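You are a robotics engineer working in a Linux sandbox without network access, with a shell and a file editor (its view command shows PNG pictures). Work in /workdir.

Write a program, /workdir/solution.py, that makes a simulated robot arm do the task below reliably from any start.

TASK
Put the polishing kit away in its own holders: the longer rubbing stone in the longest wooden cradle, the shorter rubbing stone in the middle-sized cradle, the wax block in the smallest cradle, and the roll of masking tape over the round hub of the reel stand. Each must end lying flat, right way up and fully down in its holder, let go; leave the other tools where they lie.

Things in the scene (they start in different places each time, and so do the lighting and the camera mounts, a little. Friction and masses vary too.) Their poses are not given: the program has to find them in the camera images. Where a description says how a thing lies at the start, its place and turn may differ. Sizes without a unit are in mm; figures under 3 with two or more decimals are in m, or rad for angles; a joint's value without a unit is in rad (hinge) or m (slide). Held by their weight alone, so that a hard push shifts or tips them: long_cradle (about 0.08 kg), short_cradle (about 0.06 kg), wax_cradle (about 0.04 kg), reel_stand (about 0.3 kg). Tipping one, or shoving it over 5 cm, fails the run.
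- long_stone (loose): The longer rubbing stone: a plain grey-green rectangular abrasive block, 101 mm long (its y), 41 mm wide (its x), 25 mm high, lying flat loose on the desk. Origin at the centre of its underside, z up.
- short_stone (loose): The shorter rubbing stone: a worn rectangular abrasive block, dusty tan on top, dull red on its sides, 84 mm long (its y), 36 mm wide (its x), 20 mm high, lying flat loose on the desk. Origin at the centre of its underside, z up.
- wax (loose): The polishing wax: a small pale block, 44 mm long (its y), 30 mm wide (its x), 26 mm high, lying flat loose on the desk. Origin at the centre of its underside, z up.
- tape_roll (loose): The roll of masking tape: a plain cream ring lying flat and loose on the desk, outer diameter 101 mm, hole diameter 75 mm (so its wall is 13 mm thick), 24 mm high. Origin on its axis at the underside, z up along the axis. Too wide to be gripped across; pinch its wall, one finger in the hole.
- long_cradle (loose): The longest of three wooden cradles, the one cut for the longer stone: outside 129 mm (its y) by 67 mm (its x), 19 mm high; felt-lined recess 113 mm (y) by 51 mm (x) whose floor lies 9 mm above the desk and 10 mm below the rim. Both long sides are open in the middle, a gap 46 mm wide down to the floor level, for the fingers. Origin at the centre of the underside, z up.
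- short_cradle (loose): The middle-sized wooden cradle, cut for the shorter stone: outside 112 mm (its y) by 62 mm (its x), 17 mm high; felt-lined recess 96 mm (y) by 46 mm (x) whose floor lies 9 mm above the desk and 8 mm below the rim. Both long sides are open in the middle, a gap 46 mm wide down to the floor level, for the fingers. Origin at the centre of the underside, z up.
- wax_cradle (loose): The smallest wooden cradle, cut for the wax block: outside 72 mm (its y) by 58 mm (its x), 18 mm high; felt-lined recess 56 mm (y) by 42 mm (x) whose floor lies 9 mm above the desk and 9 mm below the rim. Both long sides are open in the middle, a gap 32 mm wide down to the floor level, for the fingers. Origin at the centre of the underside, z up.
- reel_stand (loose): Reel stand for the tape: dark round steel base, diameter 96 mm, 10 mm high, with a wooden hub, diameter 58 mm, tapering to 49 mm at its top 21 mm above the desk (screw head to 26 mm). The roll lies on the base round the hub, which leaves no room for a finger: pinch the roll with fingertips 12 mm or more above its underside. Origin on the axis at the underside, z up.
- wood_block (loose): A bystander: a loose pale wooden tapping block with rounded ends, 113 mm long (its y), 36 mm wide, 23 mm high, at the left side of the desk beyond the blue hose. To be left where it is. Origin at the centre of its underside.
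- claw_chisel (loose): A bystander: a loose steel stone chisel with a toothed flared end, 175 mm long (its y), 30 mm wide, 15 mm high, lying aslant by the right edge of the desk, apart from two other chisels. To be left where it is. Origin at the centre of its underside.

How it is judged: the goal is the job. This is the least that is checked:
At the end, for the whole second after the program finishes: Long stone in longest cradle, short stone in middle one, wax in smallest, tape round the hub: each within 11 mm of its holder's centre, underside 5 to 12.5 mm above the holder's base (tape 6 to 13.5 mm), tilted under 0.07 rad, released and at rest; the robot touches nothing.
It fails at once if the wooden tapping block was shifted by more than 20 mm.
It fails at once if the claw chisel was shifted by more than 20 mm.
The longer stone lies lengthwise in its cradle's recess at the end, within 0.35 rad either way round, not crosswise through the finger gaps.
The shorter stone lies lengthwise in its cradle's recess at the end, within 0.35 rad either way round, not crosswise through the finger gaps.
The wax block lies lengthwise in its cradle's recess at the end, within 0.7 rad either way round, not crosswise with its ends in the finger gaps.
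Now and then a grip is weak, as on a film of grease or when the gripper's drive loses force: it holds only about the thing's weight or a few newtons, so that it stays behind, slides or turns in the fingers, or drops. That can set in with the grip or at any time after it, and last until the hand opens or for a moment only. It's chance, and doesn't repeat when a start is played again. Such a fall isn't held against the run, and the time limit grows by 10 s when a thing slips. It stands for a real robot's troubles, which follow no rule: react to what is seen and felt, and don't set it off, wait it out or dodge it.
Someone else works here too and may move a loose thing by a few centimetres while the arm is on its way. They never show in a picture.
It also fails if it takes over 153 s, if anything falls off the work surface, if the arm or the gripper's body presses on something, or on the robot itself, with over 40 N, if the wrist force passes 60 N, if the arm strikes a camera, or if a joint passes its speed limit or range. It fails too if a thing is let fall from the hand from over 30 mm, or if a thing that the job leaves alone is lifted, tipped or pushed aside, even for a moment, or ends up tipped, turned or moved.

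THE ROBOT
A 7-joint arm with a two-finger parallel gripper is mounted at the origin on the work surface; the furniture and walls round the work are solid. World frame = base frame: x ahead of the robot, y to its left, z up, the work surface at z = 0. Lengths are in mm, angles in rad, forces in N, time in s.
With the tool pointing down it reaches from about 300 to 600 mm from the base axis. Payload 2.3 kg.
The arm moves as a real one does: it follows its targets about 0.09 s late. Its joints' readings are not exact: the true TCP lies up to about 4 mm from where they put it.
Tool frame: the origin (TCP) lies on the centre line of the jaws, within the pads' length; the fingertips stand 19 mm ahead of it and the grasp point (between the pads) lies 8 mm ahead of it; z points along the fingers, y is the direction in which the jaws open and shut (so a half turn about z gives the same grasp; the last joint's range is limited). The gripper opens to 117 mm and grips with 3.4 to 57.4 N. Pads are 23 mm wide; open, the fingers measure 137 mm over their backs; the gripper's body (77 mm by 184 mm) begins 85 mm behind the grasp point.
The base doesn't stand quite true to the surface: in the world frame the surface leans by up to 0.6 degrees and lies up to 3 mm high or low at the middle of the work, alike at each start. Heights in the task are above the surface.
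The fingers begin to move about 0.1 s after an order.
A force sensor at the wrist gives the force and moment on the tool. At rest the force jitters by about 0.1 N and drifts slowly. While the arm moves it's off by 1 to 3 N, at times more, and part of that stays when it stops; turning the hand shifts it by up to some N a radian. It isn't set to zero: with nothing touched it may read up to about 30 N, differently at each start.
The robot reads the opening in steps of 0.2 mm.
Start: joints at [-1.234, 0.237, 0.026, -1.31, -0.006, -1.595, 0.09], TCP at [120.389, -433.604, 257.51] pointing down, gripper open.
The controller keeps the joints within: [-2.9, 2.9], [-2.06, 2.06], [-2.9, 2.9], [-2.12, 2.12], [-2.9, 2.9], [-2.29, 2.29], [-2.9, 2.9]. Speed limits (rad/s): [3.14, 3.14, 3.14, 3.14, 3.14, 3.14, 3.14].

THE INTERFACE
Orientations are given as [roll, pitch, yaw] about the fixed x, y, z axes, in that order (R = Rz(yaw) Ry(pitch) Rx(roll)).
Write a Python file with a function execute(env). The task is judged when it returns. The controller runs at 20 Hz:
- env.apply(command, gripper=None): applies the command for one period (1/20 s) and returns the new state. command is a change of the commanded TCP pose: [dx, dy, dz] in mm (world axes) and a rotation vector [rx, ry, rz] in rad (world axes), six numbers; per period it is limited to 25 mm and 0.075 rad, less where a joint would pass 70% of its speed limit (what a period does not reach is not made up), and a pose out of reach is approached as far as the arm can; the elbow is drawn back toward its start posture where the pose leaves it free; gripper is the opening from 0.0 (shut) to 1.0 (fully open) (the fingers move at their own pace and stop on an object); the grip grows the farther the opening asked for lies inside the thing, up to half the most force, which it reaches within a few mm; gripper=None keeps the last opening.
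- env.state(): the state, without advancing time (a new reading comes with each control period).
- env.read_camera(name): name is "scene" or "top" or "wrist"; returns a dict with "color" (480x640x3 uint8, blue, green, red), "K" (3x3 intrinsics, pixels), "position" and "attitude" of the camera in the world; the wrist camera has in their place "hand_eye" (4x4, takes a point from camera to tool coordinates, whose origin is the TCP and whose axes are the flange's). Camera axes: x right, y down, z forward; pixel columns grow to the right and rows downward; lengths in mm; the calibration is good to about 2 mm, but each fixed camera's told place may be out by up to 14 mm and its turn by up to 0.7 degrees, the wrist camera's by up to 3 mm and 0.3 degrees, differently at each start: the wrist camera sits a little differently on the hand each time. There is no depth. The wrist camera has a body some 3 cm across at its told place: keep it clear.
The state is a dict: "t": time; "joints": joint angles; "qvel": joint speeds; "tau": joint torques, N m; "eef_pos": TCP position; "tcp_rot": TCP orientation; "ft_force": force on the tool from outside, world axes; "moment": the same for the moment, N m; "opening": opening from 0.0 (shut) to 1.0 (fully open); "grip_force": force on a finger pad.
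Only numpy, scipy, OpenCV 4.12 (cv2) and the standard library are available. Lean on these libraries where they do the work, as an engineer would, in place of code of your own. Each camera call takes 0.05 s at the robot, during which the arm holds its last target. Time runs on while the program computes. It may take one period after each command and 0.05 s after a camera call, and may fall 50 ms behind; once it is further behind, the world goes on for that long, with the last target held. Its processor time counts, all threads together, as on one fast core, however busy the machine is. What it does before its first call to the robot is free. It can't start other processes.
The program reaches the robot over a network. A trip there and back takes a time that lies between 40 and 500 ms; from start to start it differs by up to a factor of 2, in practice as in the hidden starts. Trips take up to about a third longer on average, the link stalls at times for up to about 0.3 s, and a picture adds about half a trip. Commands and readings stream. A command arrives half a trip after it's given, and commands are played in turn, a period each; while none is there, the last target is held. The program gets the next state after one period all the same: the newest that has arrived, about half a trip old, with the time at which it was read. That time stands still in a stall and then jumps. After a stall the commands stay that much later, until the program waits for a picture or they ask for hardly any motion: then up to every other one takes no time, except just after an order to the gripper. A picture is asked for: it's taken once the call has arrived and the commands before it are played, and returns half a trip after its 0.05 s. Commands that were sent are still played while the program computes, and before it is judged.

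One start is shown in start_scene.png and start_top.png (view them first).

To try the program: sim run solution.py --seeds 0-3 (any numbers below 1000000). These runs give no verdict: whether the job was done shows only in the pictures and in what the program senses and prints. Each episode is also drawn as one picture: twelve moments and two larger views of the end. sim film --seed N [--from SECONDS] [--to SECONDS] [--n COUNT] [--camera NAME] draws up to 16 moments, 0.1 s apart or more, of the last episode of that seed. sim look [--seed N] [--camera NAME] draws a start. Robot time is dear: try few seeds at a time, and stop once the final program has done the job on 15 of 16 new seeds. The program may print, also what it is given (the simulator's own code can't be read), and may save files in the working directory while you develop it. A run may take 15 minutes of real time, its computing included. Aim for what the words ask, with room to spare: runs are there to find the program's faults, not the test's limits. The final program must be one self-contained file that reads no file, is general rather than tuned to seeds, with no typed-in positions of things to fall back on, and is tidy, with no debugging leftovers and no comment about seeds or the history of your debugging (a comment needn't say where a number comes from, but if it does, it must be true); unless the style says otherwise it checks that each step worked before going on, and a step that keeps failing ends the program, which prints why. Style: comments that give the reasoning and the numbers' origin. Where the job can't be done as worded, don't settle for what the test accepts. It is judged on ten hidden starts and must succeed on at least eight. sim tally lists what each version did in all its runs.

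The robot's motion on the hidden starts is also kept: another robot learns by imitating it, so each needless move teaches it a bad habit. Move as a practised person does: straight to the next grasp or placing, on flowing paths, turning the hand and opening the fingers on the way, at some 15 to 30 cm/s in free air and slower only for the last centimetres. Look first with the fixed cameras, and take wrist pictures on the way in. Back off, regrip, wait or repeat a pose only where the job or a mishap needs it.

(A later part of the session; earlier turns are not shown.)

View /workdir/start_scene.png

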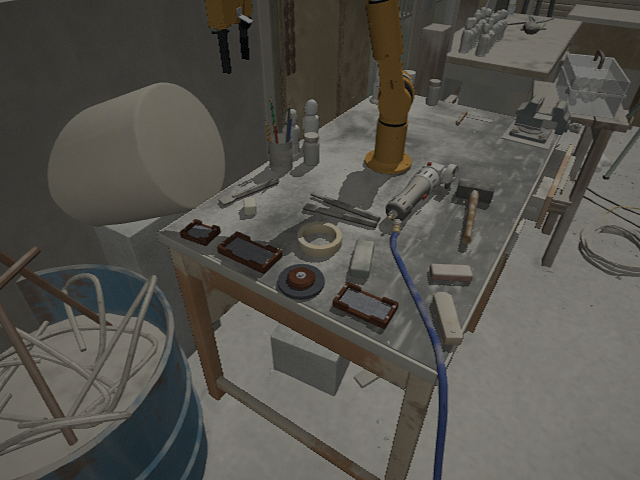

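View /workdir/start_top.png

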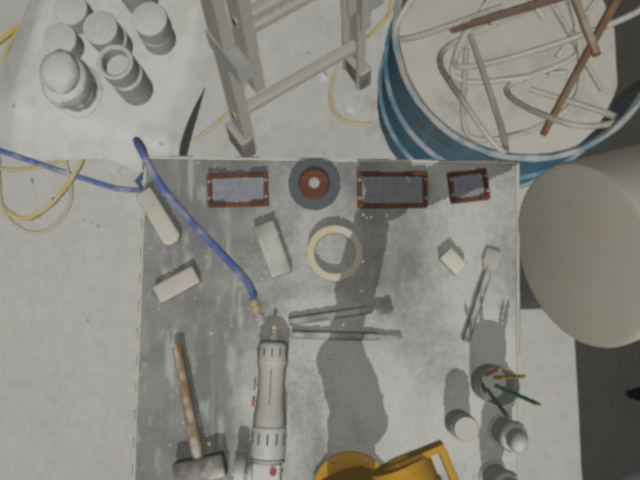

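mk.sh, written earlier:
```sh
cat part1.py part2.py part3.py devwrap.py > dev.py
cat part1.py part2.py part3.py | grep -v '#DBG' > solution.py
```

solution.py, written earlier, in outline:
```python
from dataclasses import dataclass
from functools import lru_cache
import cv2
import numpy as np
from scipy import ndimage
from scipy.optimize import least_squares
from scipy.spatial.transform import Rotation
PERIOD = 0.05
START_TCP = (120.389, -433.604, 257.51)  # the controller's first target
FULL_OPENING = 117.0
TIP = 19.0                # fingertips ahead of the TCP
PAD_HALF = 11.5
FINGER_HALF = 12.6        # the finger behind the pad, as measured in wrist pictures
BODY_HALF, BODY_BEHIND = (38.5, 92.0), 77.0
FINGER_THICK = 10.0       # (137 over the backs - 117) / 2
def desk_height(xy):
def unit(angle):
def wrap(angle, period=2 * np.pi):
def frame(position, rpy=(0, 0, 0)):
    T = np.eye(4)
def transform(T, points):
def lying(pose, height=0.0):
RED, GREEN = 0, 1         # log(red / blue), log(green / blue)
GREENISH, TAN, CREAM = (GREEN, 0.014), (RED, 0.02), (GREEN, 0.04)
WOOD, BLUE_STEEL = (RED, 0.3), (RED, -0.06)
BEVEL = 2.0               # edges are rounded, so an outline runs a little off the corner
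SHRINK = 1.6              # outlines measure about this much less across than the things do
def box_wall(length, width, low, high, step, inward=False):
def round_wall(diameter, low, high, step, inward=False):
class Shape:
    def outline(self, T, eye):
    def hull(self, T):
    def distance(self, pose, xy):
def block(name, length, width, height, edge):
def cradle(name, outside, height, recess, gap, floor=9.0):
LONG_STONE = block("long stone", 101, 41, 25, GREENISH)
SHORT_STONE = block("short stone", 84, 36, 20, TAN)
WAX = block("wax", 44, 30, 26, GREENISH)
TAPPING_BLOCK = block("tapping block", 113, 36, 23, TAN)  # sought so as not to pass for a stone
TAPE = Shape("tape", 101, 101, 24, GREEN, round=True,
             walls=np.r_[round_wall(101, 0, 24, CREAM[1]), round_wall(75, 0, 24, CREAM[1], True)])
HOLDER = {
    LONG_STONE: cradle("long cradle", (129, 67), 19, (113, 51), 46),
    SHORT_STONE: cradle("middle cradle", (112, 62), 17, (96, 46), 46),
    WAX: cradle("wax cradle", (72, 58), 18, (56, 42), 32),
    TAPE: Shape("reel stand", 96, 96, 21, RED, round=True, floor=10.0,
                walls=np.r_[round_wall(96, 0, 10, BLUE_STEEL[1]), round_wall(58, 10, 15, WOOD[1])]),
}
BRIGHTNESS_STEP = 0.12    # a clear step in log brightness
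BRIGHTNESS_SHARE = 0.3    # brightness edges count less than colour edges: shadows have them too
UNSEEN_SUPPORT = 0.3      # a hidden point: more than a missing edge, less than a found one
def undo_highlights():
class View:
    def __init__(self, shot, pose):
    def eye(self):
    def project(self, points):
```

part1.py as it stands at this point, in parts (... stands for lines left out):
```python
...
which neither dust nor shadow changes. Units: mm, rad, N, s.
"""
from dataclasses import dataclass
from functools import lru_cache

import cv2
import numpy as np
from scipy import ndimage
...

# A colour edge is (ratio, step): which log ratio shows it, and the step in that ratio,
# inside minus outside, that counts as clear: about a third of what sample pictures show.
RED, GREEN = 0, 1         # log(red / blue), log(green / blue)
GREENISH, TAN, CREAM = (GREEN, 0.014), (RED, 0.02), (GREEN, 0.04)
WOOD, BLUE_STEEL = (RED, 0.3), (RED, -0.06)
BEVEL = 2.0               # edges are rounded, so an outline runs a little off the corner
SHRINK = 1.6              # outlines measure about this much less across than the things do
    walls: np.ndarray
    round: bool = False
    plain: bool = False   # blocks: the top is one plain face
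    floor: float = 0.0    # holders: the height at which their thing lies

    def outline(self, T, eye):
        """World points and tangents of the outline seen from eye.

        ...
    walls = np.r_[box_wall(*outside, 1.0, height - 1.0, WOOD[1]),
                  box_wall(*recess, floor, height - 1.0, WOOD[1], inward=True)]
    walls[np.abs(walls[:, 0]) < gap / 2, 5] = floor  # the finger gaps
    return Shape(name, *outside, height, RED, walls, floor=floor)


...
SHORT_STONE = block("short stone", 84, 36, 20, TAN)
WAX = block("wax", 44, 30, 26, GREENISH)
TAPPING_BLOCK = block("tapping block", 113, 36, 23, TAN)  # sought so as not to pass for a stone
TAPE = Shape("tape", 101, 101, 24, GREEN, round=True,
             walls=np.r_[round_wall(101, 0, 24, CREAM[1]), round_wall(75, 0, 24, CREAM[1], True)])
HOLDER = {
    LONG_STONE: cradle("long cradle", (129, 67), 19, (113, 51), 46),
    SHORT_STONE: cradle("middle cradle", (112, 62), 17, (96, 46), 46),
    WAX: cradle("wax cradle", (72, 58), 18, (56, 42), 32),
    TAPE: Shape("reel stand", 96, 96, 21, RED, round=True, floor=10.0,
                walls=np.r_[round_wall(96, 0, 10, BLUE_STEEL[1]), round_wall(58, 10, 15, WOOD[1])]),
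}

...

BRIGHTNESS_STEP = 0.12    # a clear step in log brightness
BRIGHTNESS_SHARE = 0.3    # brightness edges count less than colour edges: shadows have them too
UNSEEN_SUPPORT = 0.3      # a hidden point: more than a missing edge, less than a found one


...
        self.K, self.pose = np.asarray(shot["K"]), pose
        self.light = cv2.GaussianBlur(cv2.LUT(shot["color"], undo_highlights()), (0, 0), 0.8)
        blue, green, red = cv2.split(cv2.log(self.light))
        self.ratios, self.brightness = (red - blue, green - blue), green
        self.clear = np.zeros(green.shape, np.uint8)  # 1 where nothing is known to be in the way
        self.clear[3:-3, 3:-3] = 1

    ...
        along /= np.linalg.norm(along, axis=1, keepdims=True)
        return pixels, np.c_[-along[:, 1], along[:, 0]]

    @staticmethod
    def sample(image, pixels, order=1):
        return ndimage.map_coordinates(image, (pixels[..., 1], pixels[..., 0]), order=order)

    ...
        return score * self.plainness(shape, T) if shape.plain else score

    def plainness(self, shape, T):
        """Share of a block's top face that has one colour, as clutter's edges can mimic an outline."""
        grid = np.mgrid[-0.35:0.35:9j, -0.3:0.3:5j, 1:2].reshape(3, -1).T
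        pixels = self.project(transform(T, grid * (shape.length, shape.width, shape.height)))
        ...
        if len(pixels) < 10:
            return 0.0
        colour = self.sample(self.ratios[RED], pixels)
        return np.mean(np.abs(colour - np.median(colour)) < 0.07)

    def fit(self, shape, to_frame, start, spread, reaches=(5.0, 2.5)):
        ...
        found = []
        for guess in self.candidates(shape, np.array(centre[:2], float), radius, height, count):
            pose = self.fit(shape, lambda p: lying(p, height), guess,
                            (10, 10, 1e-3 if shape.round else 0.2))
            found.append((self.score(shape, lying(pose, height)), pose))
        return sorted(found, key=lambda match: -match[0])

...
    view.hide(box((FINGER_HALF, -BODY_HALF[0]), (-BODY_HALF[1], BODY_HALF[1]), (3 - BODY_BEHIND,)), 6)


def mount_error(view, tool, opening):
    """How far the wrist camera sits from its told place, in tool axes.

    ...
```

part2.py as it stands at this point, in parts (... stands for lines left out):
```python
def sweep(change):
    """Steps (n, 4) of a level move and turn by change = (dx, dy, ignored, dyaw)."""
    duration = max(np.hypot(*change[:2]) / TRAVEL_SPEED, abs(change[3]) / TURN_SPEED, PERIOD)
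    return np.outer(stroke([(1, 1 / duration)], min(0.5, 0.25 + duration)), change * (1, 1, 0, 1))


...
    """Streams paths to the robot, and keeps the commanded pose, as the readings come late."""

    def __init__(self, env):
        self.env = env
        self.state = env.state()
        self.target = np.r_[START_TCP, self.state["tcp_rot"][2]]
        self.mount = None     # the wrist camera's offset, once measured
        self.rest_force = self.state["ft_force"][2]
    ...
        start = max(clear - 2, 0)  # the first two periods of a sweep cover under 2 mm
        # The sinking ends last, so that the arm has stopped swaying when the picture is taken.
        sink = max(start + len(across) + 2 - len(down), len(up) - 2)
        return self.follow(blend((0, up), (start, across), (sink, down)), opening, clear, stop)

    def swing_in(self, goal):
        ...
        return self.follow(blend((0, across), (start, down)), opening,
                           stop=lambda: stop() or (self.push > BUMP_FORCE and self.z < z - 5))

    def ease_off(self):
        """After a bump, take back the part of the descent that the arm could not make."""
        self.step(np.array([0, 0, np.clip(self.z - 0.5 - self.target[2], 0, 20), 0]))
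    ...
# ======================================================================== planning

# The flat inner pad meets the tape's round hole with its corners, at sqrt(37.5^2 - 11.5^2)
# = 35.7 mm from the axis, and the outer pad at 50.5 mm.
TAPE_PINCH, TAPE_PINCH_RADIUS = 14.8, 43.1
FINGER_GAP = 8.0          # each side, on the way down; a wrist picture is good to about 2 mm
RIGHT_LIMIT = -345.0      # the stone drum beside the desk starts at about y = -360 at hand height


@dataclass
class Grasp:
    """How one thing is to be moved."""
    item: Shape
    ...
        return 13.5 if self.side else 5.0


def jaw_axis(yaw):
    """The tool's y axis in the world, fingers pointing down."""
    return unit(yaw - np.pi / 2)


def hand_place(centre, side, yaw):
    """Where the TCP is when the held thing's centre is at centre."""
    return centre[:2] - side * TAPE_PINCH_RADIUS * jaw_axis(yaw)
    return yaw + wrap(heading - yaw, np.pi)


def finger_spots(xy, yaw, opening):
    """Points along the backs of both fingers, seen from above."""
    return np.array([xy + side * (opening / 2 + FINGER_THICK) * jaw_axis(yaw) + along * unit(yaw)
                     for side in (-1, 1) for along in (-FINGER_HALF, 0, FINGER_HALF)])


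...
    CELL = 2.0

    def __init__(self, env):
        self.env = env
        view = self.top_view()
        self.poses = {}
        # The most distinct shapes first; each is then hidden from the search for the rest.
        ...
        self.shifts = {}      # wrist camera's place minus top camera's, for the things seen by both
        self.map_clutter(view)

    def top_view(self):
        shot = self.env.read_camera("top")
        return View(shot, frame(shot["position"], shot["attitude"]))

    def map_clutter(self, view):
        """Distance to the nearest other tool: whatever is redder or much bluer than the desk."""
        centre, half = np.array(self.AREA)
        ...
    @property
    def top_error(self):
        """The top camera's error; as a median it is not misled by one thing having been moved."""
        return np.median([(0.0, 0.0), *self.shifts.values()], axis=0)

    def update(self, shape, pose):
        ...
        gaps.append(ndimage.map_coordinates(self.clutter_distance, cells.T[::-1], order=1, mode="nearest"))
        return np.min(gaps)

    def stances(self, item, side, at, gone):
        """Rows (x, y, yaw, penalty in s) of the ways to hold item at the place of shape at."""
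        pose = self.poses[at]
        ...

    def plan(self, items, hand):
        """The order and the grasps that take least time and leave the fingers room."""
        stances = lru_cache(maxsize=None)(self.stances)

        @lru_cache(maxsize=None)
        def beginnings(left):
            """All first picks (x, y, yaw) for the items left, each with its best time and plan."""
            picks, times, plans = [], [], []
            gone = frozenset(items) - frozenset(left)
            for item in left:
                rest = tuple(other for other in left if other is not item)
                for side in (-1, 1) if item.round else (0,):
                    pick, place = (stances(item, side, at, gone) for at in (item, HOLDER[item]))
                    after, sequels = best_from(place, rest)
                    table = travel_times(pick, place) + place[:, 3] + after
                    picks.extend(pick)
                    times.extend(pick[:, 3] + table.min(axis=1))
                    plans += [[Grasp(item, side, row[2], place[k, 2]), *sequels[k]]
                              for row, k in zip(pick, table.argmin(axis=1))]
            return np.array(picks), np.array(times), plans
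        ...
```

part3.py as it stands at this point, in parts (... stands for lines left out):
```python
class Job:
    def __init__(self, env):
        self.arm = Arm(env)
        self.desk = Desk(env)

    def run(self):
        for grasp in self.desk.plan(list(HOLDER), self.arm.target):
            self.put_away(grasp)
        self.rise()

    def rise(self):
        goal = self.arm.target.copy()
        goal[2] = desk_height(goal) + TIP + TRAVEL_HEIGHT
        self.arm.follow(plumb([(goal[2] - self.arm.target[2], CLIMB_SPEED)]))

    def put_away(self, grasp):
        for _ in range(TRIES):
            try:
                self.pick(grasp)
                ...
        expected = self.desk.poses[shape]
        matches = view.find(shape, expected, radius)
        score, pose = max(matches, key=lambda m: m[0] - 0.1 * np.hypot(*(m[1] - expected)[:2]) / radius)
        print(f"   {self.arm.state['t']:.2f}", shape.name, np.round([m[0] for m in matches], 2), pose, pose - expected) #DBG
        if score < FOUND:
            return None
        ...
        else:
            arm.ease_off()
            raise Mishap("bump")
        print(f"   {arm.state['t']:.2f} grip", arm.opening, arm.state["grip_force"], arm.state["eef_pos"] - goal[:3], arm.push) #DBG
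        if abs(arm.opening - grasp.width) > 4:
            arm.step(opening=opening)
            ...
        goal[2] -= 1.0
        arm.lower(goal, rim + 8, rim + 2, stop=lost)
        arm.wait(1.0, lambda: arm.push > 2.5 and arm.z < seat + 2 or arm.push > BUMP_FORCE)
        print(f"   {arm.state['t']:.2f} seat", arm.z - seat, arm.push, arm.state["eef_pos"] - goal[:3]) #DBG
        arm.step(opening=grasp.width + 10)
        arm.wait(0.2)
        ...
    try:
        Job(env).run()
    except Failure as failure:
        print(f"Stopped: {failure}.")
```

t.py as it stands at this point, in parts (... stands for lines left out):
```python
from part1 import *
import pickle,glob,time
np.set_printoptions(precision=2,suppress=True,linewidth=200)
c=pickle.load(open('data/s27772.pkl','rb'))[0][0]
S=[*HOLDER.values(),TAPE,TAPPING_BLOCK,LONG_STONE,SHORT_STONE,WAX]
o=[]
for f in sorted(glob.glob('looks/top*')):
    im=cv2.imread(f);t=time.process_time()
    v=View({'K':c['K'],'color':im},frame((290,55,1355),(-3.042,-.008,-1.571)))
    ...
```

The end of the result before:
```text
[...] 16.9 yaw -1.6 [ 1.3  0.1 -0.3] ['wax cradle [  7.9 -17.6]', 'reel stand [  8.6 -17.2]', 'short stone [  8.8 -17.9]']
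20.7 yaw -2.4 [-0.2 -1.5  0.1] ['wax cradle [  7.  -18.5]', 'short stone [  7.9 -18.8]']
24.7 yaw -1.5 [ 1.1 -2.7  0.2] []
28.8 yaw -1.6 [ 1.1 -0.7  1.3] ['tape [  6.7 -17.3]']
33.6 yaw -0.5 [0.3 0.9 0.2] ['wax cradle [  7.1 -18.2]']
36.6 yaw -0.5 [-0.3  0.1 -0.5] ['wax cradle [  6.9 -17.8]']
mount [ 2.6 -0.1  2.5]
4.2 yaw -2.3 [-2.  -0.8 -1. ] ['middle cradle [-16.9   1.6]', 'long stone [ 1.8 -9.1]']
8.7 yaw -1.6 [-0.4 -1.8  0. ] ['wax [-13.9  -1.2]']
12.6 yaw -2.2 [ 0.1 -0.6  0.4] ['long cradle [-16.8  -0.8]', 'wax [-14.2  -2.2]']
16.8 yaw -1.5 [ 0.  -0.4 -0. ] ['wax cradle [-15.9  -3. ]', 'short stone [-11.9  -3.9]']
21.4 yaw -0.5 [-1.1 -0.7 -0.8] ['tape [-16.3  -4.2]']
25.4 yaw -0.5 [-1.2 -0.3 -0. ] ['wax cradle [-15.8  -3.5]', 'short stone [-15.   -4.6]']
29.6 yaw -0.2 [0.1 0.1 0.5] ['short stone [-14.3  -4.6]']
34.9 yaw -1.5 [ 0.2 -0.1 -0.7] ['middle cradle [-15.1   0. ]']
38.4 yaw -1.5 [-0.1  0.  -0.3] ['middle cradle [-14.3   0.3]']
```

```bash
cd /workdir; python3 - <<'E'
s=open('part1.py').read()
def rep(a,b):
    global s
    assert a in s,a
    s=s.replace(a,b)
rep('''RED, GREEN = 0, 1         # log(red / blue), log(green / blue)
GREENISH, TAN, CREAM = (GREEN, 0.014), (RED, 0.02), (GREEN, 0.04)
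WOOD, BLUE_STEEL = (RED, 0.3), (RED, -0.06)''','''RED = 0                   # log(red / blue)
PALE_RED, PALE_GREEN = 1, 2   # log(red / blue) and log(green / blue), the holders' wood blanked
GREENISH, TAN, CREAM = (PALE_GREEN, 0.014), (PALE_RED, 0.02), (PALE_GREEN, 0.04)
WOOD, BLUE_STEEL = (RED, 0.22), (RED, -0.06)''')
rep('"tape", 101, 101, 24, GREEN,','"tape", 101, 101, 24, PALE_GREEN,')
rep('''        self.ratios, self.brightness = (red - blue, green - blue), green
''','''        self.brightness = green
        # Ratios count from the picture's median, the grey desk, which takes out the lamps' colour.
        red, green = (ratio - np.median(ratio[::8, ::8]) for ratio in (red - blue, green - blue))
        # Wood is far warmer than any pale thing, so it would reverse the step at such a thing's edge.
        wood = cv2.dilate((red > 0.55).astype(np.uint8), np.ones((5, 5)))
        self.ratios = (red, red * (1 - wood), green * (1 - wood))
''')
rep('''has one colour, as clutter's edges can mimic an outline."""''','''has one pale colour: stray edges can mimic an outline."""''')
rep("np.mean(np.abs(colour - np.median(colour)) < 0.07)","np.mean(np.abs(colour - np.clip(np.median(colour), 0, 0.3)) < 0.07)")
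rep('''    floor: float = 0.0    # holders: the height at which their thing lies
''','''    floor: float = 0.0    # holders: the height at which their thing lies
    recess: tuple = None  # cradles: its length and width
''')
rep("RED, walls, floor=floor)","RED, walls, floor=floor, recess=recess)")
rep('''def mount_error(''','''def hide_item(view, item, T):
    """Mark what a thing covers; the tape in sectors, as one can see through its hole."""
    if not item.round:
        view.hide(item.hull(T), 3)
        return
    radial = unit(np.linspace(0, 2 * np.pi, 25))
    for sector in zip(radial, radial[1:]):
        view.hide(transform(T, [(*(d / 2 * u), z) for u in sector for d in (TAPE_HOLE, item.length)
                                for z in (0, item.height)]), 3)


def mount_error(''')
rep('TAPE = Shape(','TAPE_HOLE, HUB = 75, 58\nTAPE = Shape(')
rep("walls=np.r_[round_wall(101, 0, 24, CREAM[1]), round_wall(75, 0, 24, CREAM[1], True)])","walls=np.r_[round_wall(101, 0, 24, CREAM[1]),\n                         round_wall(TAPE_HOLE, 0, 24, CREAM[1], inward=True)])")
rep("round_wall(58, 10, 15","round_wall(HUB, 10, 15")
open('part1.py','w').write(s)

s=open('part2.py').read()
rep('''    return np.outer(stroke([(1, 1 / duration)], min(0.5, 0.25 + duration)), change * (1, 1, 0, 1))''',
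'''    # Long ramps: after a sharp stop the joints' friction leaves the hand swaying by up to 5 mm.
    return np.outer(stroke([(1, 1 / duration)], min(0.7, 0.2 + 4 * duration)), change * (1, 1, 0, 1))''')
rep('''        return self.follow(blend((0, up), (start, across), (sink, down)), opening, clear, stop)''',
'''        # The fingers are quicker than the arm: they get their order once well clear.
        return self.follow(blend((0, up), (start, across), (sink, down)), opening, clear + 3, stop)''')
a=s.index("@dataclass\nclass Grasp");b=s.index("def jaw_axis")
s=s[:a]+'''class Grip(NamedTuple):
    """A way to hold a thing."""
    width: float          # between the pads
    tip_height: float     # fingertips above the thing's underside
    turn: float = 0.0     # of its long axis from the tool's x axis
    offset: float = 0.0   # of its centre along the tool's y axis
    penalty: float = 0.0  # s


class Move(NamedTuple):
    """How one thing gets into its holder."""
    item: Shape
    grip: Grip
    pick_yaw: float
    place_yaw: float


def grips(item):
    if item.round:  # by the wall, 1.5 mm higher than the least that the hub allows
        return [Grip(TAPE_PINCH, 13.5, offset=side * TAPE_PINCH_RADIUS) for side in (-1, 1)]
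    # Across the middle, low enough for the pads to cover the centre of mass. Only where that
    # leaves a finger no room: by the ends, with the fingertips above the cradle's 10 mm rim.
    return [Grip(item.width, 5.0), Grip(item.length, 12.5, turn=np.pi / 2, penalty=4.0)]


'''+s[b:]
a=s.index("def hand_place");b=s.index("def finger_spots")
s=s[:a]+'''def hand_pose(grip, pose, yaw, height):
    """The hand pose, turned nearest to yaw, that has a thing at pose with its underside at height."""
    if not grip.offset:
        yaw += wrap(pose[2] - grip.turn - yaw, np.pi)
    xy = pose[:2] - grip.offset * jaw_axis(yaw)
    return np.r_[xy, desk_height(xy) + height + grip.tip_height + TIP, yaw]


def held_frame(tool, grip, slip=(0, 0, 0, 0)):
    """Frame of a held thing; slip = (along the pads, down them, turn between them, droop)."""
    pivot = TIP - 8.0     # about the middle of where the pads touch
    return (tool @ frame((slip[0], 0, slip[1] + pivot), (slip[3], slip[2], 0))
            @ frame((0, grip.offset, TIP + grip.tip_height - pivot), (np.pi, 0, -grip.turn)))


'''+s[b:]
rep('''def finger_spots(xy, yaw, opening):
    """Points along the backs of both fingers, seen from above."""
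    return np.array([xy + side * (opening / 2 + FINGER_THICK) * jaw_axis(yaw) + along * unit(yaw)
''','''def finger_spots(hand, grip):
    """Points along the backs of both open fingers, seen from above."""
    back = (grip.width / 2 + FINGER_GAP + FINGER_THICK) * jaw_axis(hand[3])
    return np.array([hand[:2] + side * back + along * unit(hand[3])
''')
rep('''        self.env = env
        view = self.top_view()
''','''        shot = env.read_camera("top")
        view = View(shot, frame(shot["position"], shot["attitude"]))
''')
a=s.index("    def top_view");b=s.index("    def map_clutter")
s=s[:a]+s[b:]
rep("np.median([(0.0, 0.0), *self.shifts.values()], axis=0)","np.median(list(self.shifts.values()) or [(0.0, 0.0)], axis=0)")
a=s.index("    def stances");b=s.index("        stances = lru_cache")
s=s[:a]+'''    def stances(self, item, grip, at, ignore):
        """Rows (x, y, yaw, penalty in s) of the ways to hold item at the place of shape at."""
        pose = self.poses[at]
        bearing = np.arctan2(pose[1], pose[0])
        yaws = np.arange(24) * np.pi / 12 if item.round else pose[2] - grip.turn + np.array([0, np.pi])
        rows = []
        for twist in wrap(yaws - bearing):
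            if abs(twist) > 2.3:  # about the last joint's angle, which ends at 2.9
                continue
            x, y, _, yaw = hand = hand_pose(grip, pose, bearing + twist, 0)
            # The camera's body reaches 86 mm along the tool's x axis.
            rightmost = y + min(86 * np.sin(yaw), -np.abs(unit(yaw)) @ BODY_HALF[::-1])
            lacking = (10 - self.room(finger_spots(hand, grip), {item, at, *ignore}),
                       RIGHT_LIMIT - rightmost, np.hypot(x, y) - REACH)
            rows.append((x, y, yaw, 0.3 * np.maximum(lacking, 0).sum()))
        return np.array(rows)

    def plan(self, items, hand, ignore=()):
        """The moves, in order, that take least time and leave the fingers room."""
'''+s[b:]
rep("gone = frozenset(items) - frozenset(left)","gone = frozenset((*items, *ignore)) - frozenset(left)")
rep('''                for side in (-1, 1) if item.round else (0,):
                    pick, place = (stances(item, side, at, gone)''','''                for grip in grips(item):
                    pick, place = (stances(item, grip, at, gone)''')
rep("times.extend(pick[:, 3] + table","times.extend(grip.penalty + pick[:, 3] + table")
rep("Grasp(item, side, row","Move(item, grip, row")
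rep("RIGHT_LIMIT = -345.0","REACH = 600.0\nRIGHT_LIMIT = -345.0")
rep('''# = 35.7 mm from the axis, and the outer pad at 50.5 mm.
TAPE_PINCH, TAPE_PINCH_RADIUS = 14.8, 43.1''','''# = 35.7 mm from the axis, and the outer pad at 50.5 mm; the opening then reads about 15.5 mm.
TAPE_PINCH, TAPE_PINCH_RADIUS = 15.5, 43.1''')
open('part2.py','w').write(s)
s=open('part1.py').read()
rep("from functools import lru_cache\n","from functools import lru_cache\nfrom typing import NamedTuple\n")
rep("UNSEEN_SUPPORT = 0.3 ","FOUND, SURE = 0.55, 0.72  # scores: the least for a match, and one that stray edges hardly reach\nUNSEEN_SUPPORT = 0.3 ")
open('part1.py','w').write(s)
E
cat > part3.py <<'E'

# ======================================================================== the job

SEARCH_RADIUS = 65.0      # the top camera's error plus a move of a few centimetres
MOVED = 8.0               # the cameras agree to about 4 mm on a thing that has not been moved
FIRM_GRIP = 12.0          # a sound grip reads 28.7 N, a failing drive a few newtons
TRIES = 5


def lies_in(item, pose, holder_pose):
    """Whether a thing at pose fits within its holder; if not, it must be resting on rim or hub."""
    if item.round:
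        return np.hypot(*(pose - holder_pose)[:2]) < (TAPE_HOLE - HUB) / 2
    corners = transform(np.linalg.inv(lying(holder_pose)), item.hull(lying(pose)))
    return bool(np.all(np.abs(corners[:, :2]) < np.array(HOLDER[item].recess) / 2 + 0.5))


class Job:
    def __init__(self, env):
        self.arm = Arm(env)
        self.desk = Desk(env)

    def run(self):
        for move in self.desk.plan(list(HOLDER), self.arm.target):
            self.put_away(move)
        self.arm.rise()

    def put_away(self, move):
        """Get one thing into its holder, taking it up again after each mishap."""
        item, astray = move.item, False  # astray: it may lie anywhere near, even on other things
        for _ in range(TRIES):
            try:
                move, height = self.approach(move, astray)
                if astray and lies_in(item, self.desk.poses[item], self.desk.poses[HOLDER[item]]):
                    return
                self.grasp(move, height)
                self.set_down(move, self.carry(move))
                return
            except Mishap as mishap:
                print(f"{self.arm.state['t']:.1f} s, {item.name}: {mishap}")
                astray = True
        raise Failure(f"the {item.name} is not seated in the {HOLDER[item].name} after {TRIES} tries")

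    # ---- finding things with the wrist camera ----

    def best_match(self, view, shape, radius=SEARCH_RADIUS, height=0.0):
        """(score, pose); of two like matches, the one nearer to where the shape was last known."""
        known = self.desk.poses[shape]
        matches = view.find(shape, known, radius, height)
        print(f"   {self.arm.state['t']:.2f}", shape.name, height, np.round([m[0] for m in matches], 2), matches[0][1], matches[0][1] - known) #DBG
        return max(matches, key=lambda m: m[0] - 0.1 * np.hypot(*(m[1] - known)[:2]) / radius)

    def align_cameras(self, view):
        """Measure the top camera's error, up to 30 mm, on all the things that a wrist picture shows."""
        for shape in (*HOLDER.values(), *HOLDER):
            points, _ = shape.outline(lying(self.desk.poses[shape]), view.eye)
            if view.sample(view.clear, view.project(points), order=0).mean() > 0.45:
                score, pose = view.find(shape, self.desk.first_seen[shape], 35.0, count=1)[0]
                if score > SURE:
                    self.desk.update(shape, pose)
        print("   shifts", np.array(list(self.desk.shifts.values())).T) #DBG

    def find_item(self, view, item, astray, radius=SEARCH_RADIUS):
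        """(score, pose, height of the underside's centre above the desk)."""
        if not astray:
            return (*self.best_match(view, item, radius), 0.0)
        holder = HOLDER[item]
        if np.hypot(*(self.desk.poses[holder] - self.desk.poses[item])[:2]) < 80:
            score, pose = self.best_match(view, holder, 25.0)  # the mishap may have shifted it
            if score > FOUND:
                self.desk.update(holder, pose)
        score, pose, height = max(((*self.best_match(view, item, radius, h), h)
                                   for h in (0.0, holder.floor, 20.0)), key=lambda m: m[0])

        def flat_at(level):
            guess = view.slide(pose, item.height / 2 + height, item.height / 2 + level)
            return view.fit(item, lambda p: lying(p, level), guess, item.spread)

        if lies_in(item, seated := flat_at(holder.floor), self.desk.poses[holder]):
            return score, seated, holder.floor
        on_desk = flat_at(0.0)
        if self.desk.room(item.footprint(on_desk), {item}) > 1:  # nothing there to lie on
            return score, on_desk, 0.0

        def propped(p):
            return lying(p, p[3]) @ frame((0, 0, 0), (p[4], p[5], 0))

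        fit = view.fit(item, propped, (*pose, height, 0, 0), (*item.spread, 5, 0.15, 0.15), (5, 4, 2.5))
        print("   propped", fit, view.score(item, propped(fit))) #DBG
        centre = transform(propped(fit), (0, 0, item.height / 2))
        return max(score, view.score(item, propped(fit))), np.r_[centre[:2], fit[2]], max(fit[3], 0.0)

    def find_slip(self, view, move):
        """How the thing sits in the fingers (see held_frame); as gripped, unless it clearly isn't."""
        item, tool = move.item, self.arm.tool
        spread = (5, 1.5, 0.05, 0.05 if item.round else 1e-3)  # flat pads keep a block from drooping
        starts = [(0, 0, 0, 0), (0, 7, 0, 0), (0, 14, 0, 0), (0, 3, 0.25, 0), (0, 3, -0.25, 0)]
        if item.round:
            starts[2] = (0, 2, 0, 0.25 * np.sign(move.grip.offset))

        def to_frame(slip):
            return held_frame(tool, move.grip, slip)

        slips = [view.fit(item, to_frame, start, spread) for start in starts]
        scores = [view.score(item, to_frame(slip)) for slip in slips]
        scores[0] += 0.08
        print("   held", slips[np.argmax(scores)], np.array(scores), self.arm.opening, self.arm.state["grip_force"]) #DBG
        return slips[np.argmax(scores)]

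    # ---- the steps ----

    def approach(self, move, astray):
        """Go over the thing and find it there; returns the move, revised if need be, and its height."""
        arm, desk, item = self.arm, self.desk, move.item
        first = arm.mount is None

        def look_from(tip_height, opening):
            arm.travel(hand_pose(move.grip, desk.poses[item], yaw, tip_height - move.grip.tip_height),
                       opening)
            return arm.look()

        yaw = arm.target[3] if astray else move.pick_yaw
        if first:  # with the fingers still wide open, which suits mount_error best
            arm.swing_in(hand_pose(move.grip, desk.poses[item], yaw, LOOK_HEIGHT))
            view = arm.look()
            self.align_cameras(view)
        elif astray:
            view = look_from(LOOK_HEIGHT + 20, FULL_OPENING)
        else:
            view = look_from(LOOK_HEIGHT, move.grip.width + 2 * FINGER_GAP)
        score, pose, height = self.find_item(view, item, astray)
        if score < (SURE if np.hypot(*(pose - desk.poses[item])[:2]) > MOVED else FOUND):
            # Behind a finger or farther off: from 150 mm up the picture spans half the desk.
            score, pose, height = self.find_item(look_from(150.0, FULL_OPENING), item, astray, 150.0)
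            if score < FOUND:
                raise Mishap("not to be seen")
            desk.poses[item] = pose
            _, pose, height = self.find_item(look_from(LOOK_HEIGHT + 20, FULL_OPENING), item, astray, 25.0)
        desk.update(item, pose)
        if astray or np.hypot(*(desk.shifts[item] - desk.top_error)) > MOVED:
            # Its neighbours are others now. What it lies on is not in the fingers' way.
            move, = desk.plan([item], arm.target, desk.overlapping(item) if height > 6 else ())
        return move, height

    def grasp(self, move, height):
        arm, item, grip = self.arm, move.item, move.grip
        goal = hand_pose(grip, self.desk.poses[item], move.pick_yaw, height)
        # In a tight place, share the room evenly between the thing and its neighbour.
        room = self.desk.room(finger_spots(goal, grip), {item})
        gap = FINGER_GAP if height else np.clip((FINGER_GAP + room) / 2, 3.5, FINGER_GAP)
        opening = grip.width + 2 * gap
        top = goal[2] - grip.tip_height + item.height  # z with the fingertips level with its top
        margin = 10.0 if height else 2.0               # a propped thing may slope
        if not arm.lower(goal, top + margin + 3, top + margin, opening):
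            arm.ease_off()
            if arm.z > top - 6:
                raise Mishap("a finger landed on something")

        def closed():
            return arm.state["grip_force"] > 0.5 and arm.opening < grip.width + 2.5 or self.lost(grip)

        for _ in range(2):
            # 10 mm inside the thing gives the full force, and makes its loss show in the opening.
            arm.step(opening=grip.width - 10)
            arm.wait(1.5, lambda: closed() or arm.push > 2 * BUMP_FORCE)
            if arm.push > 2 * BUMP_FORCE:
                arm.ease_off()
                arm.wait(1.0, closed)
            firm = arm.wait(0.35, lambda: arm.state["grip_force"] > FIRM_GRIP)  # outlasts a link stall
            print(f"   {arm.state['t']:.2f} grip", np.array([arm.opening, arm.state["grip_force"], arm.push, room]), arm.state["eef_pos"] - goal[:3]) #DBG
            width = arm.opening
            if firm and abs(width - grip.width) < 3:
                return
            self.let_go(opening)
            if abs(width - grip.width) >= 3:
                raise Mishap(f"the fingers closed to {width:.0f} mm, not {grip.width:.0f} mm")
            print(f"{arm.state['t']:.1f} s, {item.name}: the grip feels weak")
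            arm.wait(1.0, lambda: arm.opening > grip.width + 4)
        raise Mishap("no firm grip")

    def carry(self, move):
        """Bring the thing over its holder and find the holder there; returns the slip in the fingers."""
        arm, desk, grip, holder = self.arm, self.desk, move.grip, HOLDER[move.item]

        def look_from(aside, height, radius):
            goal = hand_pose(grip, desk.poses[holder], move.place_yaw, height)
            goal[:2] += aside
            arm.travel(goal, hang=TIP + grip.tip_height, stop=lambda: self.note_loss(move))
            self.check_held(move)
            view = arm.look()
            self.check_held(move)
            slip = self.find_slip(view, move)
            hide_item(view, move.item, held_frame(arm.tool, grip, slip))
            return (*self.best_match(view, holder, radius), slip)

        self.holding = True
        score, pose, slip = look_from(0.0, LOOK_HEIGHT, SEARCH_RADIUS)
        if score < FOUND or np.hypot(*(pose - desk.poses[holder])[:2]) > MOVED and score < SURE:
            # The holder has been moved, and the thing hides too much of it: look past it.
            score, pose, slip = look_from((-60.0, 0.0), TRAVEL_HEIGHT + 20, SEARCH_RADIUS + 15)
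            if score < FOUND:
                raise Failure(f"the {holder.name} is not to be seen")
        desk.update(holder, pose)
        return slip

    def set_down(self, move, slip):
        """Lower the thing until it touches and let go; the height of the touch shows if it is seated."""
        arm, item, grip, holder = self.arm, move.item, move.grip, HOLDER[move.item]
        goal = hand_pose(grip, self.desk.poses[holder], move.place_yaw, holder.floor)
        tool = frame(goal[:3], (np.pi, 0, goal[3]))
        meant, held = item.hull(held_frame(tool, grip)), item.hull(held_frame(tool, grip, slip))
        goal[:2] += (meant - held).mean(axis=0)[:2]
        sag = meant[:, 2].min() - held[:, 2].min()
        sag = sag if sag > 6 else 0.0  # less than that is within the picture's error in depth
        seat = goal[2] + sag
        rim = seat + holder.height - holder.floor

        def touching():
            return arm.push > (2.5 if arm.z < seat + 2 else BUMP_FORCE)

        # Aim 1 mm deep, which presses with about 5 N; feel further only if nothing is there.
        for depth in (1.0, 4.0, 7.0):
            goal[2] = seat - depth
            if arm.lower(goal, rim + 8, rim + 2, stop=lambda: self.note_loss(move)):
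                arm.wait(1.5, lambda: touching() or arm.z < goal[2] + 0.2 or self.note_loss(move))
            self.check_held(move)
            if arm.wait(0.15, touching):
                break
        error = arm.z - seat
        print(f"   {arm.state['t']:.2f} seat", np.array([error, sag, arm.push]), arm.state["eef_pos"] - goal[:3]) #DBG
        if error > 2:
            arm.ease_off()
        self.let_go(grip.width + 10)
        self.desk.poses[item] = self.desk.poses[holder]
        if sag or abs(error) > 2.5:  # on a rim it would be 8 mm or more too high
            raise Mishap(f"touched down {error + sag:+.0f} mm from its seat")

    def let_go(self, opening):
        self.arm.step(opening=opening)
        self.arm.wait(0.2)  # the fingers start 0.1 s after the order

    def lost(self, grip):
        return self.arm.opening < grip.width - 5

    def note_loss(self, move):
        """Whether the thing has left the fingers; the first reading that says so tells where."""
        if self.holding and self.lost(move.grip):
            self.holding = False
            T = held_frame(self.arm.tool, move.grip)
            self.desk.poses[move.item] = np.r_[T[:2, 3], np.arctan2(T[1, 0], T[0, 0])]
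        return not self.holding

    def check_held(self, move):
        if self.note_loss(move):
            raise Mishap("slipped from the fingers")


def execute(env):
    try:
        Job(env).run()
    except Failure as failure:
        print(f"Stopped: {failure}.")
E
python3 - <<'E'
def rep(a,b):
    global s
    assert a in s,a
    s=s.replace(a,b)
s=open('part1.py').read()
rep('''    def outline(self, T, eye):''','''    @property
    def spread(self):
        """How freely a fit may change (x, y, heading); a round thing has no heading."""
        return 10, 10, 1e-3 if self.round else 0.2

    def footprint(self, pose):
        return transform(lying(pose), self.walls[:, :3] * (1, 1, 0))[:, :2]

    def outline(self, T, eye):''')
rep(''', guess,
                            (10, 10, 1e-3 if shape.round else 0.2))''',", guess, shape.spread)")
rep('''    @staticmethod
    def sample''','''    def slide(self, pose, height, new_height):
        """The pose on the same line of sight at another height above the desk."""
        depth = self.eye[2] - desk_height(pose)
        return np.r_[self.eye[:2] + (pose[:2] - self.eye[:2]) * (depth - new_height) / (depth - height),
                     pose[2]]

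    @staticmethod
    def sample''')
open('part1.py','w').write(s)
s=open('part2.py').read()
rep('''    def ease_off(self):''','''    def rise(self):
        """Straight up, clear of everything."""
        climb = desk_height(self.target) + TIP + TRAVEL_HEIGHT - self.target[2]
        if climb > 0:
            self.follow(plumb([(climb, CLIMB_SPEED)]))

    def ease_off(self):''')
rep('''    def stances(''','''    def overlapping(self, item):
        """The other things that reach under item."""
        outline = item.footprint(self.poses[item])
        return [shape for shape, pose in self.poses.items()
                if shape is not item and shape.distance(pose, outline).min() < 0]

    def stances(''')
open('part2.py','w').write(s)
s=open('part3.py').read()
rep("        self.desk = Desk(env)\n","        self.desk = Desk(env)\n        self.holding = False\n")
open('part3.py','w').write(s)
E
sh mk.sh; cat > t6.py <<'E'
from solution import *
import pickle,glob,time
np.set_printoptions(precision=1,suppress=True,linewidth=200)
c=pickle.load(open('data/s27772.pkl','rb'))[0][0]
o=[]
for f in sorted(glob.glob('looks/top*')):
    im=cv2.imread(f)
    class E:
        def read_camera(s,n): return {'K':c['K'],'color':im,'position':(290,55,1355),'attitude':(-3.042,-.008,-1.571)}
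    t=time.process_time();d=Desk(E());pl=d.plan(list(HOLDER),np.r_[START_TCP,-1.3]);t=time.process_time()-t
    v=View(E().read_camera(0),frame((290,55,1355),(-3.042,-.008,-1.571)))
    gone=set();txt=''
    ij=np.argwhere(d.clutter_distance==0)[:,::-1]*2+np.subtract(*d.AREA)
    for p in v.project(np.c_[ij,np.full(len(ij),10)]): im[int(p[1]),int(p[0]),1]=60
    for m in pl:
        gone.add(m.item);sp=finger_spots(hand_pose(m.grip,d.poses[m.item],m.pick_yaw,0),m.grip)
        txt+=' %s%s %.0f (%.1f %.1f)'%(m.item.name[:4],'END' if m.grip.turn else '',d.room(sp,gone),m.pick_yaw,m.place_yaw)
        for p in v.project(np.c_[sp,np.full(6,10)]): cv2.circle(im,(int(p[0]),int(p[1])),1,(0,255,0),-1)
    print(f[-7:-4],txt,'%.2f'%t);o.append(im[130:350,120:540])
cv2.imwrite('a.png',np.vstack([np.hstack(o[i:i+5]) for i in range(0,40,5)]))
E
python3 t6.py; python3 t.py | awk '{print $1,$2,$3,$4,$5,$6,$7,$8,$9,$10}' | sort -k8 | head -8;  python3 t6.py >/dev/null
```

View /workdir/a.png

```text
100  long 28 (0.5 1.6) wax 46 (1.9 1.5) tape 83 (1.6 1.0) shor 31 (1.1 1.5) 0.56
101  tape 28 (-1.3 -1.3) wax 29 (-1.1 -1.6) long 51 (-1.2 -1.6) shor 44 (-1.7 -1.6) 0.54
102  shor 40 (-0.0 -1.6) tape 22 (-1.6 0.5) long 30 (1.0 1.6) wax 48 (1.7 1.5) 0.51
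103  tape 50 (-1.3 -1.3) wax 57 (-0.5 -1.7) long 43 (-1.2 -1.5) shor 40 (-1.5 -1.6) 0.54
104  tape 39 (-1.3 -0.3) shor 20 (0.2 1.5) long 63 (0.3 1.6) wax 48 (2.3 1.6) 0.55
105  shor 17 (-1.6 -1.6) wax 26 (-2.2 -1.6) tape 47 (-1.6 -1.6) long 33 (-1.5 -1.5) 0.54
106  long 42 (0.0 1.6) wax 77 (1.3 1.5) shor 46 (2.1 1.5) tape 29 (1.6 1.6) 0.54
107  wax 36 (0.1 1.5) tape 18 (0.8 0.8) long 52 (0.7 1.7) shor 27 (2.5 1.5) 0.55
108  tape 40 (1.0 1.8) long 24 (2.0 1.6) shor 44 (0.6 1.6) wax 40 (1.3 1.6) 0.54
109  wax 33 (-0.3 -1.5) tape 52 (-0.8 -0.0) long 28 (0.7 1.6) shor 14 (0.4 1.6) 0.54
110  shor 20 (-0.3 -1.5) tape 32 (-0.3 -0.3) long 32 (0.0 1.5) wax 35 (1.3 1.6) 0.55
111  wax 36 (-2.5 -1.6) long 36 (-1.6 -1.6) shor 29 (-1.2 -1.6) tape 26 (-1.3 -0.5) 0.54
112  wax 36 (-0.9 -1.6) long 21 (-1.3 -1.5) tape 19 (-1.6 0.3) shor 21 (0.8 1.6) 0.53
113  shor 33 (0.2 1.6) wax 53 (1.8 1.6) long 18 (0.9 1.6) tape 47 (2.1 2.1) 0.53
114  shor 32 (-0.6 -1.7) tape 29 (-1.0 0.3) wax 23 (0.4 1.5) long 59 (0.6 1.5) 0.56
115  tape 42 (-1.3 -1.6) shor 21 (-1.4 -1.6) long 23 (-0.7 -1.5) wax 32 (-2.0 -1.6) 0.53
116  shor 12 (0.4 1.6) tape 17 (0.8 0.8) long 55 (0.7 1.5) wax 55 (1.7 1.6) 0.56
117  wax 25 (-1.2 -1.5) long 44 (-0.1 1.5) tape 33 (1.0 -0.0) shor 69 (0.0 1.6) 0.57
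118  tape 20 (-1.3 -0.8) shor 56 (-0.2 -1.7) long 42 (-1.8 -1.6) wax 8 (-0.5 -1.6) 0.57
119  long 36 (-1.8 -1.4) tape 19 (0.3 0.3) shor 29 (0.8 1.5) wax 30 (1.7 1.6) 0.54
120  tape 31 (-1.0 -0.8) wax 45 (-0.5 1.6) long 41 (1.7 1.7) shor 30 (1.4 1.5) 0.54
121  wax 15 (0.4 1.6) long 26 (1.2 1.5) shor 11 (2.4 1.6) tape 14 (1.3 0.5) 0.56
122  tape 58 (0.5 1.3) long 29 (1.3 1.5) shor 27 (1.8 1.7) wax 41 (1.7 1.7) 0.56
123  shor 18 (-0.6 -1.6) tape 22 (-1.6 -0.8) long 47 (-1.2 -1.6) wax 13 (-1.7 -1.5) 0.56
124  long 43 (-0.2 -1.6) wax 39 (-1.2 -1.6) shor 22 (-1.1 -1.6) tape 14 (-1.6 -0.5) 0.53
125  long 23 (-0.1 1.6) wax 30 (1.1 1.5) tape 33 (0.3 -0.5) shor 30 (-0.6 -1.6) 0.52
126  shor 21 (-0.3 -1.5) tape 38 (-0.5 0.8) long 16 (1.2 1.6) wax 35 (2.0 1.7) 0.55
127  long 17 (0.1 -1.5) tape 15 (-1.3 -0.5) shor 69 (0.4 1.5) wax 46 (0.0 1.5) 0.56
128  shor 13 (-0.3 -1.4) wax 49 (-1.3 -1.6) tape 34 (-1.0 0.5) long 53 (0.4 1.5) 0.56
129  long 17 (-1.8 -1.6) wax 20 (-1.7 -1.5) tape 35 (-1.6 -0.0) shor 65 (0.2 1.5) 0.56
130  tape 34 (-1.3 -1.8) shor 29 (-1.7 -1.5) wax 33 (-0.6 -1.6) long 34 (-1.5 -1.5) 0.56
131  shor 30 (-0.9 -1.5) tape 37 (-1.0 -0.5) wax 49 (0.9 1.6) long 45 (1.3 1.5) 0.55
132  tape 29 (-1.3 -1.3) shor 61 (-1.1 -1.5) long 30 (0.4 1.4) wax 24 (1.3 1.5) 0.55
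133  shor 19 (0.9 1.6) tape 24 (1.0 0.5) long 50 (0.6 1.6) wax 26 (0.2 1.7) 0.53
134  long 64 (0.4 1.6) tape 24 (0.8 -0.0) shor 42 (0.3 1.5) wax 63 (1.0 1.6) 0.57
135  long 39 (-1.6 -1.5) tape 23 (-1.6 -0.8) wax 30 (-1.0 -1.6) shor 49 (0.3 1.6) 0.54
136  tape 13 (-1.0 -1.0) shor 12 (-0.2 1.6) long 30 (0.9 1.5) wax 41 (1.0 1.5) 0.57
137  tape 24 (-1.3 -0.8) wax 42 (-0.6 -1.7) shor 34 (0.2 1.6) long 51 (0.7 1.6) 0.53
138  tape 30 (-1.3 -1.3) wax 46 (-1.5 -1.5) long 35 (-2.2 -1.5) shor 46 (-1.9 -1.6) 0.52
139  shor 42 (-1.8 -1.5) tape 38 (-1.6 -1.6) long 22 (-1.6 -1.6) wax 44 (-1.2 -1.7) 0.57
138 0.89/0.67 0.88/0.54 0.88/0.00 0.89/0.00 0.83/0.00 0.92/0.72 0.79/0.55 0.85/0.63 0.96/0.17
134 0.92/0.76 0.96/0.68 0.96/0.43 0.97/0.00 0.94/0.00 0.94/0.67 0.79/0.67 0.89/0.69 0.91/0.63
136 0.96/0.84 0.96/0.62 0.96/0.53 0.97/0.00 0.85/0.00 0.94/0.61 0.80/0.57 0.86/0.54 0.98/0.59
127 0.91/0.71 0.92/0.72 0.92/0.00 0.97/0.00 0.91/0.00 0.94/0.65 0.80/0.70 0.84/0.58 0.97/0.26
100 0.89/0.67 0.90/0.58 0.89/0.00 0.89/0.00 0.93/0.00 0.93/0.64 0.81/0.00 0.91/0.00 0.92/0.66
110 0.95/0.77 0.95/0.69 0.96/0.59 0.94/0.00 0.96/0.00 0.95/0.67 0.81/0.60 0.91/0.58 0.93/0.58
125 0.88/0.68 0.89/0.55 0.87/0.00 0.89/0.00 0.94/0.00 0.96/0.64 0.82/0.56 0.91/0.52 0.90/0.60
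104 0.96/0.75 0.95/0.66 0.95/0.00 0.98/0.00 0.85/0.00 0.94/0.71 0.82/0.67 0.91/0.62 0.97/0.60
```

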